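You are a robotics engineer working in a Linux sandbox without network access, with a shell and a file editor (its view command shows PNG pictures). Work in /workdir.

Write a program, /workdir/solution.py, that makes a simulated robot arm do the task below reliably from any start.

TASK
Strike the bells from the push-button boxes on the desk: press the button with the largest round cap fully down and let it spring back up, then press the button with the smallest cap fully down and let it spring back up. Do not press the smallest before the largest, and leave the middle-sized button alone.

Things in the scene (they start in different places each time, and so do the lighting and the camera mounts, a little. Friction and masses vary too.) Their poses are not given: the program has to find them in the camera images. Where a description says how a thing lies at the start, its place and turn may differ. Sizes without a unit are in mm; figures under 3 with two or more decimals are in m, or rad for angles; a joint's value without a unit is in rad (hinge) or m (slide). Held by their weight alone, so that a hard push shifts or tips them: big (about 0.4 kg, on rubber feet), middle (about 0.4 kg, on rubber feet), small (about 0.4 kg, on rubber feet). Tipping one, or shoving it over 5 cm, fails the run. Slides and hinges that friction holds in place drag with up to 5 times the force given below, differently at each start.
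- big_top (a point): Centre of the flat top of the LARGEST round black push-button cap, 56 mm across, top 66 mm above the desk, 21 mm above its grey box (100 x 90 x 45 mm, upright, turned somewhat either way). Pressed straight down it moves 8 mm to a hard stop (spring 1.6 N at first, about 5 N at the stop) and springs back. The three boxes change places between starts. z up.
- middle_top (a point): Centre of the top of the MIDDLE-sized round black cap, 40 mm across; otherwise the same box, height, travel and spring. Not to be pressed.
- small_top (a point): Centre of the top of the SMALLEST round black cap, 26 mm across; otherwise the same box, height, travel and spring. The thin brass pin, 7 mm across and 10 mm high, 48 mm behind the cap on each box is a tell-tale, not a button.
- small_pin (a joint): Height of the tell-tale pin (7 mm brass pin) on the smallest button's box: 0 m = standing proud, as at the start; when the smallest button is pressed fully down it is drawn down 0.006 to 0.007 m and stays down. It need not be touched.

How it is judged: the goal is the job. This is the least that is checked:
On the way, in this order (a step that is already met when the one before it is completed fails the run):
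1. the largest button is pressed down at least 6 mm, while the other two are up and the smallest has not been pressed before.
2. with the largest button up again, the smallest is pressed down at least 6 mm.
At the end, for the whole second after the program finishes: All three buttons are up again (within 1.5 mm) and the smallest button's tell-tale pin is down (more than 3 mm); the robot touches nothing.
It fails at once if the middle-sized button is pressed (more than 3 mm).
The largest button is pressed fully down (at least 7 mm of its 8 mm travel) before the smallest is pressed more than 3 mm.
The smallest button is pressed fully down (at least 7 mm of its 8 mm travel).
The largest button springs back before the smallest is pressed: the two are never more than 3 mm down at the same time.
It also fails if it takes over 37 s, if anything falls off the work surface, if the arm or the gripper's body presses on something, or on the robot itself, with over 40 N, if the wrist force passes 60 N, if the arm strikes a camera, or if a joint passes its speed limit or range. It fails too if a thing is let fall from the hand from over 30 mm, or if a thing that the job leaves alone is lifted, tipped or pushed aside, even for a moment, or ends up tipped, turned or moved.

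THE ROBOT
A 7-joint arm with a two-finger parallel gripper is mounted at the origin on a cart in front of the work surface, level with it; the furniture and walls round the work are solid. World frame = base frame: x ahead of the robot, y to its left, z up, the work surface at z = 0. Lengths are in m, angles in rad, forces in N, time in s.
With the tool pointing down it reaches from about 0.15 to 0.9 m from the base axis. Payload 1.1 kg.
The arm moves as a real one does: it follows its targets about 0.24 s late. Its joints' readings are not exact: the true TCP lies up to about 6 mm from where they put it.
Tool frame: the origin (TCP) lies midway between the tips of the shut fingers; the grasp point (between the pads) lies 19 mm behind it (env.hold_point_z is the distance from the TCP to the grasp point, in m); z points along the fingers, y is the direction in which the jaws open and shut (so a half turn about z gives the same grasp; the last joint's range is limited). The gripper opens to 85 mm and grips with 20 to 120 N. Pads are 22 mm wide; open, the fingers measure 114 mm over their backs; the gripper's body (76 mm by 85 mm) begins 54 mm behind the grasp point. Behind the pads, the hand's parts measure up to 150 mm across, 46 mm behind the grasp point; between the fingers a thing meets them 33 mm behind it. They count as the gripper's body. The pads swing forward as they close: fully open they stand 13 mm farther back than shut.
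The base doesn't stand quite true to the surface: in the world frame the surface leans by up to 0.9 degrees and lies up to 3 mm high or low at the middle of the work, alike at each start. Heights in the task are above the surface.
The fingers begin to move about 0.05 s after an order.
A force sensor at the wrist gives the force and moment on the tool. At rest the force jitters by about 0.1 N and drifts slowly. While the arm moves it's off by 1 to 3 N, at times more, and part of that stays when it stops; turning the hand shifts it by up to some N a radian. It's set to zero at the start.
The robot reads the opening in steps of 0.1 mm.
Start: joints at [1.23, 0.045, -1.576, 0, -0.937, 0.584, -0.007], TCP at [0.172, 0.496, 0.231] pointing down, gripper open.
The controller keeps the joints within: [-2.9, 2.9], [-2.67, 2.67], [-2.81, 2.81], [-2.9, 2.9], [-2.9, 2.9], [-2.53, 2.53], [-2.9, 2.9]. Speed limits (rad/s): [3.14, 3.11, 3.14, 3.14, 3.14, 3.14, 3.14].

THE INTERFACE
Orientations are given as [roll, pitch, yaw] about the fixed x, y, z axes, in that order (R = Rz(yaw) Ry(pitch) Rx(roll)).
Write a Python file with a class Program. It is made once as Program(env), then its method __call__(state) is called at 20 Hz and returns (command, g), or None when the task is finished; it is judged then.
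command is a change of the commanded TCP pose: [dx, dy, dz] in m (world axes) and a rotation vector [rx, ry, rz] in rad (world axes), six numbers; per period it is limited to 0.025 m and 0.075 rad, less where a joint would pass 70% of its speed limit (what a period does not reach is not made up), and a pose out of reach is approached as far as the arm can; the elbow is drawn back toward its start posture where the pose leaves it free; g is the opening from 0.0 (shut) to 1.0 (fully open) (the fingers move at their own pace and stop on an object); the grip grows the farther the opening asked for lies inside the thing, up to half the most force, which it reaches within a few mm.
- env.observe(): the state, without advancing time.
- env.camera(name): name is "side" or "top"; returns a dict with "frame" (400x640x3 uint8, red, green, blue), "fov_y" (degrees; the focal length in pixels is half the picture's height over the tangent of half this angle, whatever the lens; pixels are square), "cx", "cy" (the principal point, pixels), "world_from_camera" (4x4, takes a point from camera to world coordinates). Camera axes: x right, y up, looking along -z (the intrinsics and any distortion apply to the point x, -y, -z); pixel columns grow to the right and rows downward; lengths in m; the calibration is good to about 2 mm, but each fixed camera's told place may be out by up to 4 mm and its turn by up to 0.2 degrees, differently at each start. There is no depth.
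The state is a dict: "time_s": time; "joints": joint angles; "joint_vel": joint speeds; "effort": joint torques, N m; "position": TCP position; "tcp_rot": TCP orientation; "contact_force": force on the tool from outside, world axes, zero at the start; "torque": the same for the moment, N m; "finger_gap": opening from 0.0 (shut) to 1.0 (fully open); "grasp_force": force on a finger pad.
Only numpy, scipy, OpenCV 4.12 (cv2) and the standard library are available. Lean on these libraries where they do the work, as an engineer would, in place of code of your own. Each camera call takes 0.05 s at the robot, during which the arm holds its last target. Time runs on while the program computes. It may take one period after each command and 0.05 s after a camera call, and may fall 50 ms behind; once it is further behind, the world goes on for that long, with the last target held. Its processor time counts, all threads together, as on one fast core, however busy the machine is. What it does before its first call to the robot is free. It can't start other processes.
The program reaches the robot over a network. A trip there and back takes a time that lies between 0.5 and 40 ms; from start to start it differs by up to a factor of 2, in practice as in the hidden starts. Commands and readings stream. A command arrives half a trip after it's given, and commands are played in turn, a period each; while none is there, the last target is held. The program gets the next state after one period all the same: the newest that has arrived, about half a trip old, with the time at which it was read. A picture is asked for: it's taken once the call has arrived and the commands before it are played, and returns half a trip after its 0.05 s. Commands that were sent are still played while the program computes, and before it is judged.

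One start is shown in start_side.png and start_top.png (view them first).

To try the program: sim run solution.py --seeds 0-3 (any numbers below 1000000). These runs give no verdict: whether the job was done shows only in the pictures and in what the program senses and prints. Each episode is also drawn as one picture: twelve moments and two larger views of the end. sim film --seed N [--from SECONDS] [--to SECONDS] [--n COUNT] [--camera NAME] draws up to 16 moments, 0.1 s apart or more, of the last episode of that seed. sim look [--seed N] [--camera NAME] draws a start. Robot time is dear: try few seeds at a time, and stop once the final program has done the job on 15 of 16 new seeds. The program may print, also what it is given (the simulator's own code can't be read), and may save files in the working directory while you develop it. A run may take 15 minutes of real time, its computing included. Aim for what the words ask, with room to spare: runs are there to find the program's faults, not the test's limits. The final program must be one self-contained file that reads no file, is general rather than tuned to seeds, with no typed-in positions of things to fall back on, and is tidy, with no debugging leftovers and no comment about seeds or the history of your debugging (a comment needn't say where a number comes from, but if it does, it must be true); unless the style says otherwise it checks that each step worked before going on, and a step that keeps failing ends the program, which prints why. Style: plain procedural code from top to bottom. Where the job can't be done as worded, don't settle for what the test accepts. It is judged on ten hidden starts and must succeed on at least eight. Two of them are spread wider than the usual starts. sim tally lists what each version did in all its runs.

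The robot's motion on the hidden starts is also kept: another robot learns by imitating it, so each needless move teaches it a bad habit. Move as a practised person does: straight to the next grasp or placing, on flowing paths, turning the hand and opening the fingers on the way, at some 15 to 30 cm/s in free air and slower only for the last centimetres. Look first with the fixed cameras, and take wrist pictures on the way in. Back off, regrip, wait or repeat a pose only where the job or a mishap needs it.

View /workdir/start_side.png

View /workdir/start_top.png

```bash
cd /workdir; ls -la; sim --help; sim run --help; sim look --help
```

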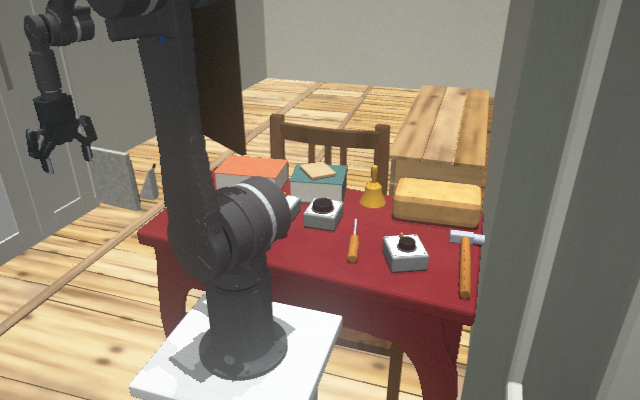

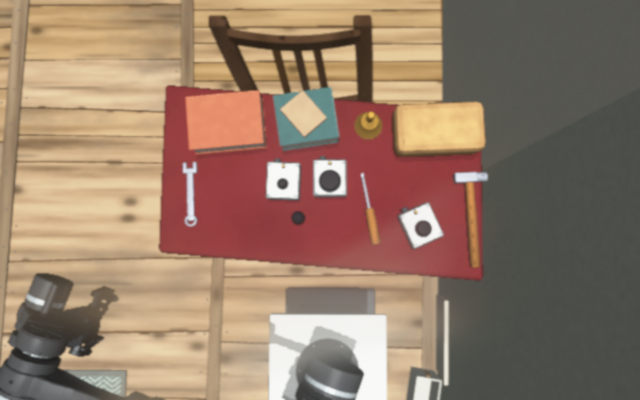

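```text
total 656
drwxr-xr-x  3 agent agent   4096 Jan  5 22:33 .
drwxr-xr-x 23 root  root    4096 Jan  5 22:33 ..
drwxr-xr-x  2 agent agent   4096 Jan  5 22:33 pics
-rw-r--r--  1 agent agent 394215 Jan  1  1970 start_side.png
-rw-r--r--  1 agent agent 260720 Jan  1  1970 start_top.png
usage: sim [-h] {run,look,film,tally} ...

positional arguments:
  {run,look,film,tally}

options:
  -h, --help            show this help message and exit
usage: sim run [-h] [--seeds SEEDS] [--film] program

positional arguments:
  program

options:
  -h, --help     show this help message and exit
  --seeds SEEDS
  --film
usage: sim look [-h] [--seed SEED] [--camera CAMERA]

options:
  -h, --help       show this help message and exit
  --seed SEED
  --camera CAMERA
```

```bash
cd /workdir; mkdir -p data; cat > grab.py <<'E'
import numpy as np, pickle, time
class Program:
    def __init__(s, env):
        d={n:env.camera(n) for n in ("top","side")}
        d['top2']=env.camera('top')
        d['state']=env.observe()
        k=int(d['top']['frame'].sum())
        pickle.dump(d,open(f'/workdir/data/{k}.pkl','wb'))
        np.set_printoptions(precision=4,suppress=True)
        print(k)
        for n in ('top','side'): print({a:b for a,b in d[n].items() if a!='frame'})
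        print(d['state'])
    def __call__(s,st): return None
E
time sim run grab.py --seeds 0-1; ls data pics; time sim look --seed 5 --camera top
```

```text
seed 0: ran (1.46 s)
  peaks (forces smoothed over 0.04 s; joint_speed as a share of its limit): {'wrist_N': 0.06, 'joint_speed': 0.0}
  printed:
    97990330
    {'fov_y': 42.91047302343589, 'cx': 328.9134774580548, 'cy': 202.52745465345342, 'world_from_camera': array([[ 0.0041,  0.9964, -0.085 ,  0.3563],
           [-1.    ,  0.0042,  0.001 ,  0.0103],
           [ 0.0013,  0.085 ,  0.9964,  1.4033],
           [ 0.    ,  0.    ,  0.    ,  1.    ]])}
    {'fov_y': 43.18872984594536, 'cx': 313.2488083625552, 'cy': 206.64369785441042, 'world_from_camera': array([[ 0.2644,  0.4496, -0.8532, -0.6765],
           [-0.9643,  0.1067, -0.2425, -0.342 ],
           [-0.018 ,  0.8868,  0.4617,  0.7044],
           [ 0.    ,  0.    ,  0.    ,  1.    ]])}
    {'time_s': 0.1583, 'joints': array([ 1.2295,  0.0452, -1.5765,  0.0001, -0.9369,  0.5844, -0.0075]), 'joint_vel': array([-0.0002, -0.0001,  0.0013, -0.    , -0.0012,  0.0005,  0.0006]), 'effort': array([  0.1201, -22.8422,  27.5863,  -0.6606,   1.5606,  -0.0016,
             0.0001]), 'position': array([0.1719, 0.4956, 0.2306]), 'tcp_rot': array([-3.1415,  0.0015,  1.237 ]), 'contact_force': array([-0.1133,  0.0689, -0.1497]), 'torque': array([ 0.0108, -0.0045,  0.0013]), 'grasp_force': 0.0, 'finger_gap': 0.9993208430913348}
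seed 1: ran (1.46 s)
  peaks (forces smoothed over 0.04 s; joint_speed as a share of its limit): {'wrist_N': 0.06, 'joint_speed': 0.0}
  printed:
    92862644
    {'fov_y': 42.91047302343589, 'cx': 328.9134774580548, 'cy': 202.52745465345342, 'world_from_camera': array([[-0.0194,  0.998 , -0.0602,  0.3586],
           [-0.9998, -0.019 ,  0.0074, -0.0011],
           [ 0.0062,  0.0604,  0.9982,  1.4004],
           [ 0.    ,  0.    ,  0.    ,  1.    ]])}
    {'fov_y': 43.18872984594536, 'cx': 313.2488083625552, 'cy': 206.64369785441042, 'world_from_camera': array([[ 0.2632,  0.4741, -0.8402, -0.6591],
           [-0.9647,  0.1229, -0.2328, -0.3369],
           [-0.0071,  0.8718,  0.4897,  0.7274],
           [ 0.    ,  0.    ,  0.    ,  1.    ]])}
    {'time_s': 0.1583, 'joints': array([ 1.2295,  0.0452, -1.5765,  0.0001, -0.9369,  0.5844, -0.0075]), 'joint_vel': array([-0.0001,  0.0005,  0.0014,  0.    , -0.0013,  0.0007, -0.    ]), 'effort': array([  0.099 , -22.8388,  27.5846,  -0.6791,   1.5641,   0.0023,
            -0.0036]), 'position': array([0.1718, 0.4956, 0.2306]), 'tcp_rot': array([-3.1415,  0.0015,  1.237 ]), 'contact_force': array([-0.0017,  0.1493, -0.0506]), 'torque': array([ 0.0037, -0.0111, -0.0018]), 'grasp_force': 0.0, 'finger_gap': 0.9993208430913348}
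2 run
data:
92862644.pkl
97990330.pkl

pics:
picture: /workdir/pics/look_1.png

real	0m5.382s
user	0m0.029s
sys	0m0.003s

real	0m2.657s
user	0m0.024s
sys	0m0.008s
```

```bash
cd /workdir; sim run grab.py --seeds 2-11 | grep -A3 ^seed | grep -E '^seed|^    [0-9]' | paste - - ; ls pics; cat > mont.py <<'E'
import pickle,glob,cv2,os,numpy as np
fs=sorted(glob.glob('data/*.pkl'),key=os.path.getmtime)
D=[pickle.load(open(f,'rb')) for f in fs];print(fs)
for n in('top','side'):
    im=[d[n]['frame'][...,::-1] for d in D]
    cv2.imwrite(f'm_{n}.png',np.vstack([np.hstack(im[i:i+3]) for i in range(0,12,3)]))
E
python3 mont.py
```

View /workdir/m_top.png

View /workdir/m_side.png

```text
seed 2: ran (1.46 s)	    98974293
seed 3: ran (1.46 s)	    93410149
seed 4: ran (1.46 s)	    96042390
seed 5: ran (1.46 s)	    89867798
seed 6: ran (1.46 s)	    82023212
seed 7: ran (1.46 s)	    82473009
seed 8: ran (1.46 s)	    95528920
seed 9: ran (1.46 s)	    92180998
seed 10: ran (1.46 s)	    100848529
seed 11: ran (1.46 s)	    99067580
look_1.png
['data/92862644.pkl', 'data/97990330.pkl', 'data/89867798.pkl', 'data/93410149.pkl', 'data/98974293.pkl', 'data/96042390.pkl', 'data/82023212.pkl', 'data/82473009.pkl', 'data/95528920.pkl', 'data/92180998.pkl', 'data/100848529.pkl', 'data/99067580.pkl']
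```

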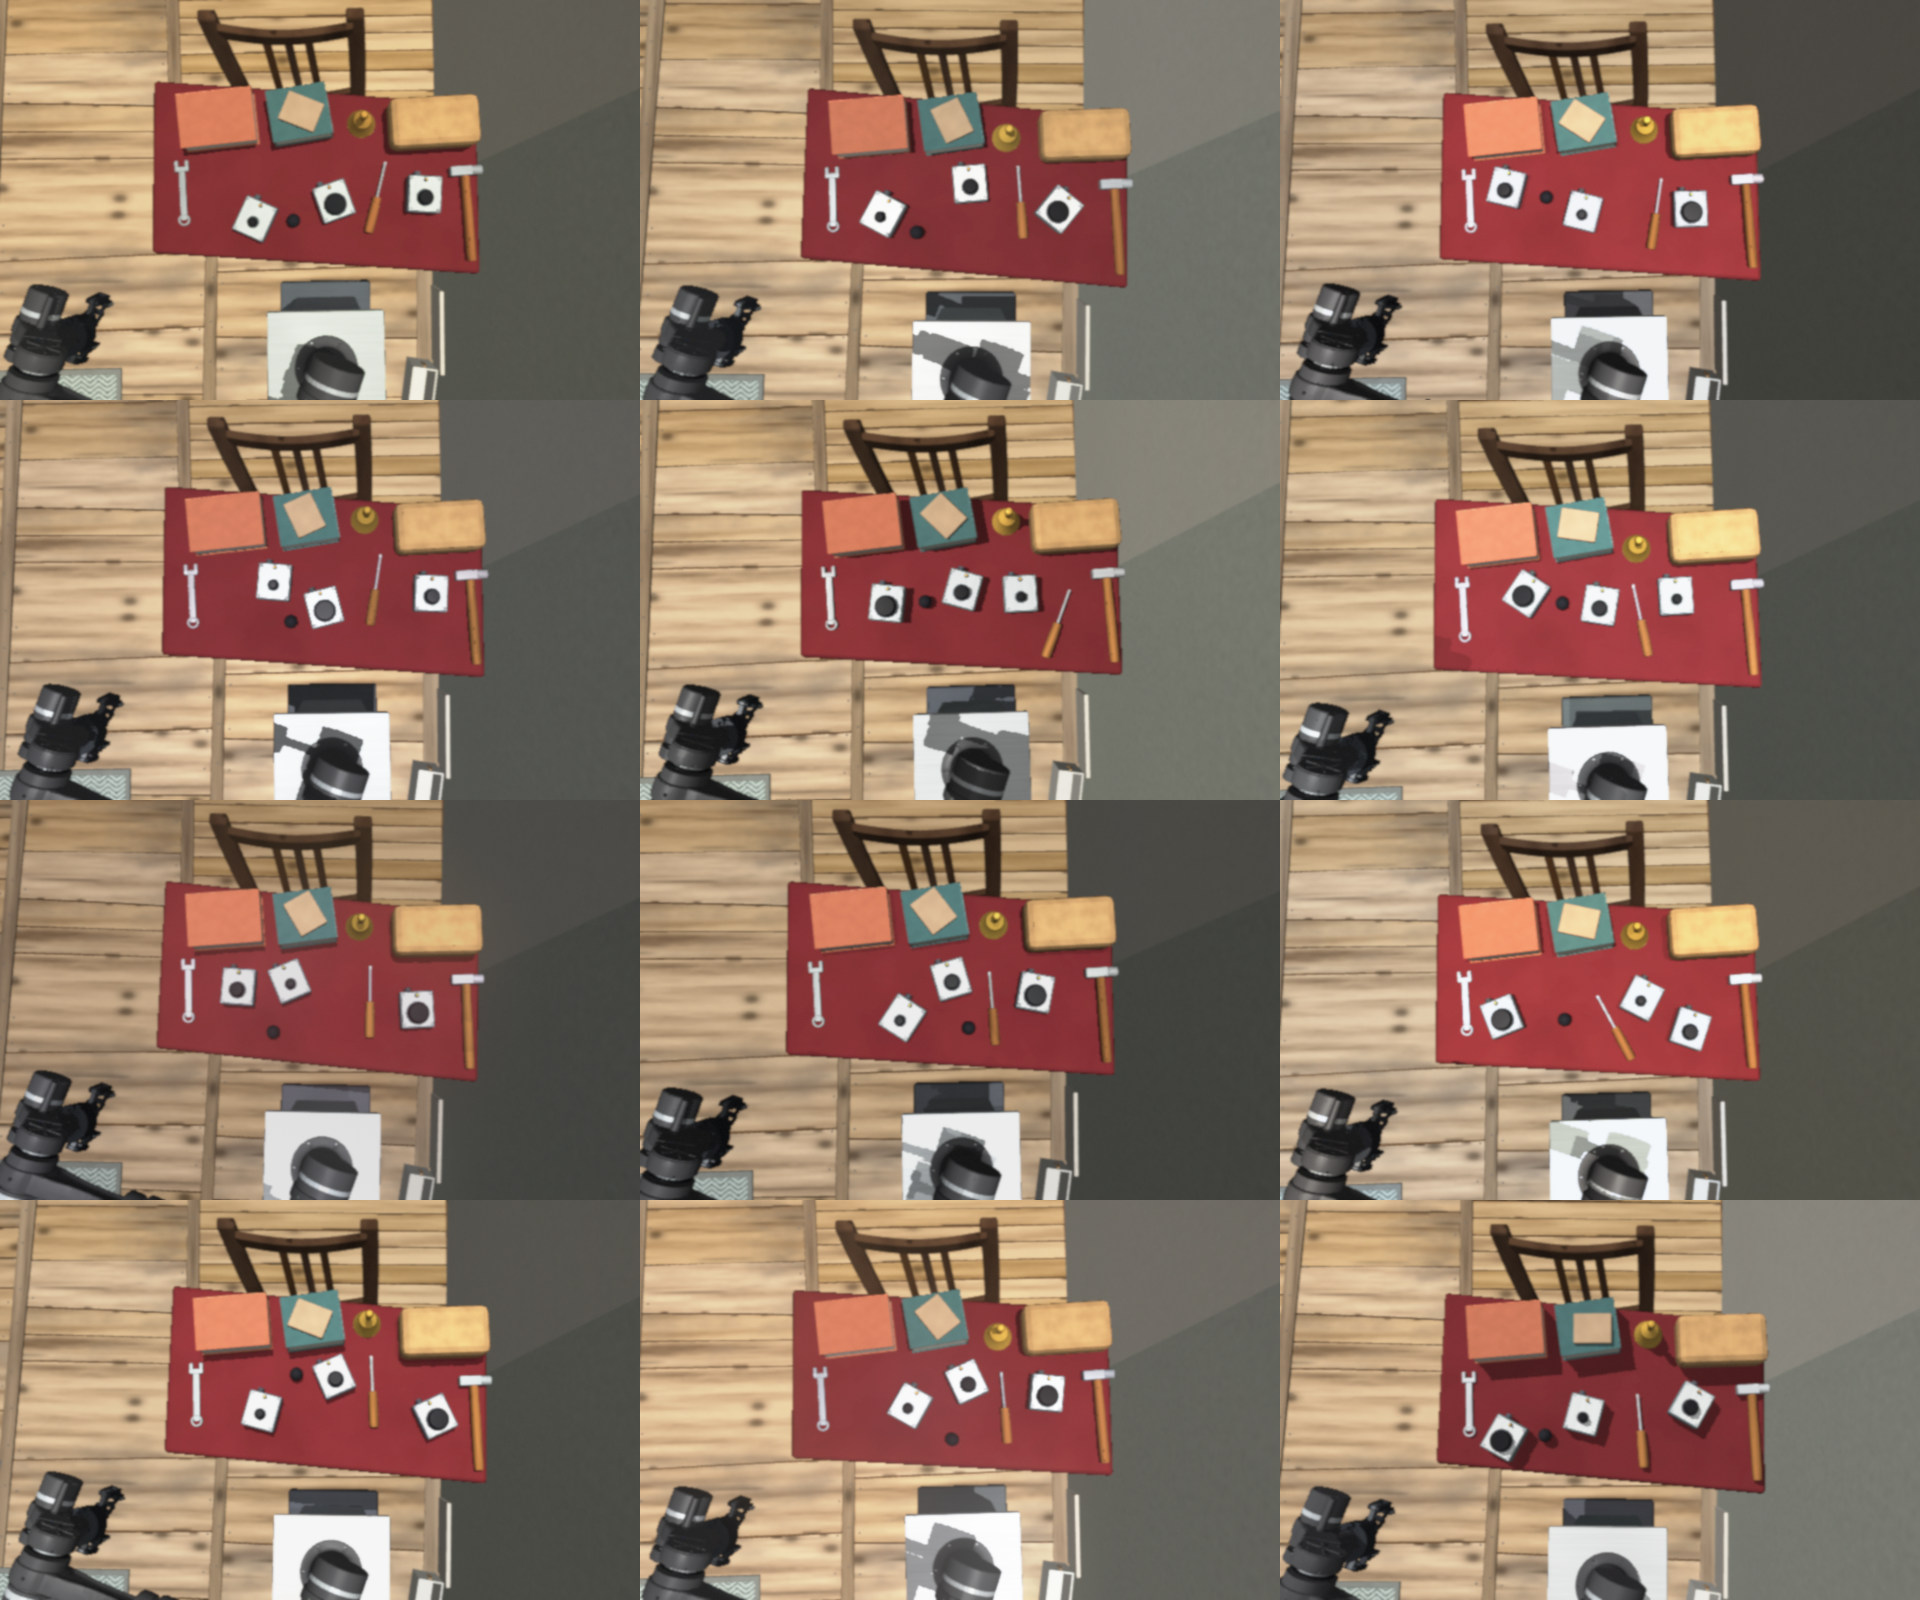

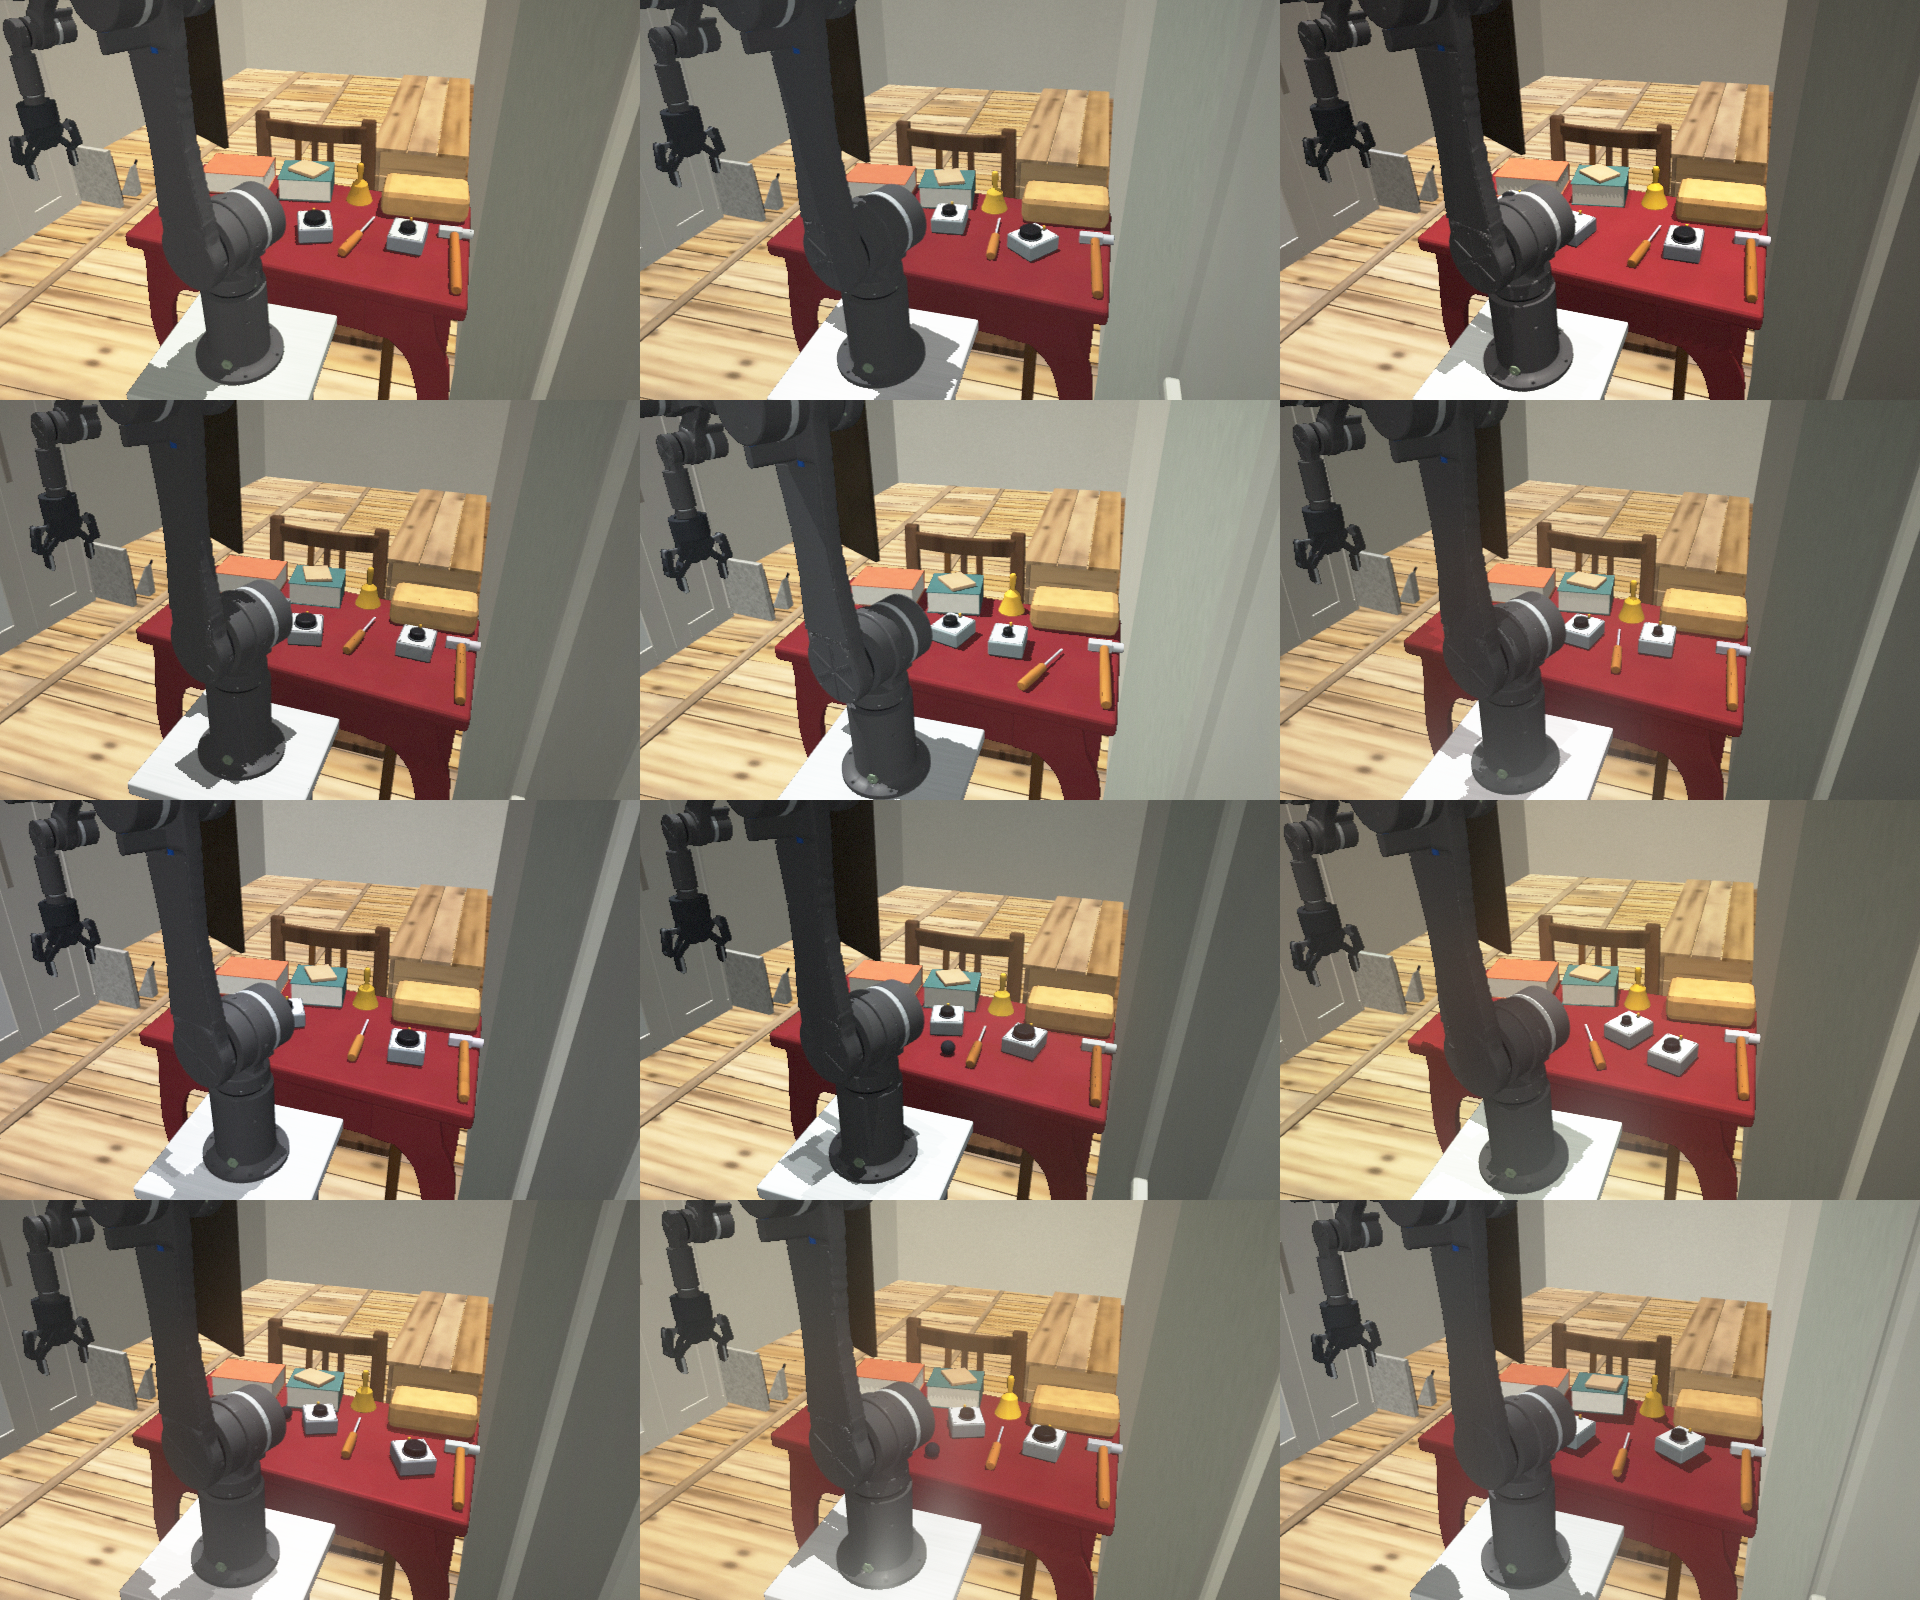

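```bash
cd /workdir; cat > det0.py <<'E'
import pickle,glob,cv2,os,numpy as np
fs=sorted(glob.glob('data/*.pkl'),key=os.path.getmtime)
tiles=[]
for f in fs:
    d=pickle.load(open(f,'rb'));im=d['top']['frame']
    m=(im.min(2)>150).astype(np.uint8)
    cs,h=cv2.findContours(m,cv2.RETR_EXTERNAL,cv2.CHAIN_APPROX_NONE)
    for c in cs:
        (x,y),(w,hh),a=cv2.minAreaRect(c)
        if 26<w<42 and 26<hh<42 and 150<y<270 and 180<x<470:
            x,y=int(x),int(y)
            tiles.append(cv2.resize(im[y-28:y+28,x-28:x+28,::-1],None,fx=4,fy=4,interpolation=cv2.INTER_CUBIC))
print(len(tiles))
tiles+= [tiles[0]*0]*36
cv2.imwrite('z.png',np.vstack([np.hstack(tiles[i:i+6]) for i in range(0,36,6)]))
E
python3 det0.py
```

View /workdir/z.png

```text
36
```

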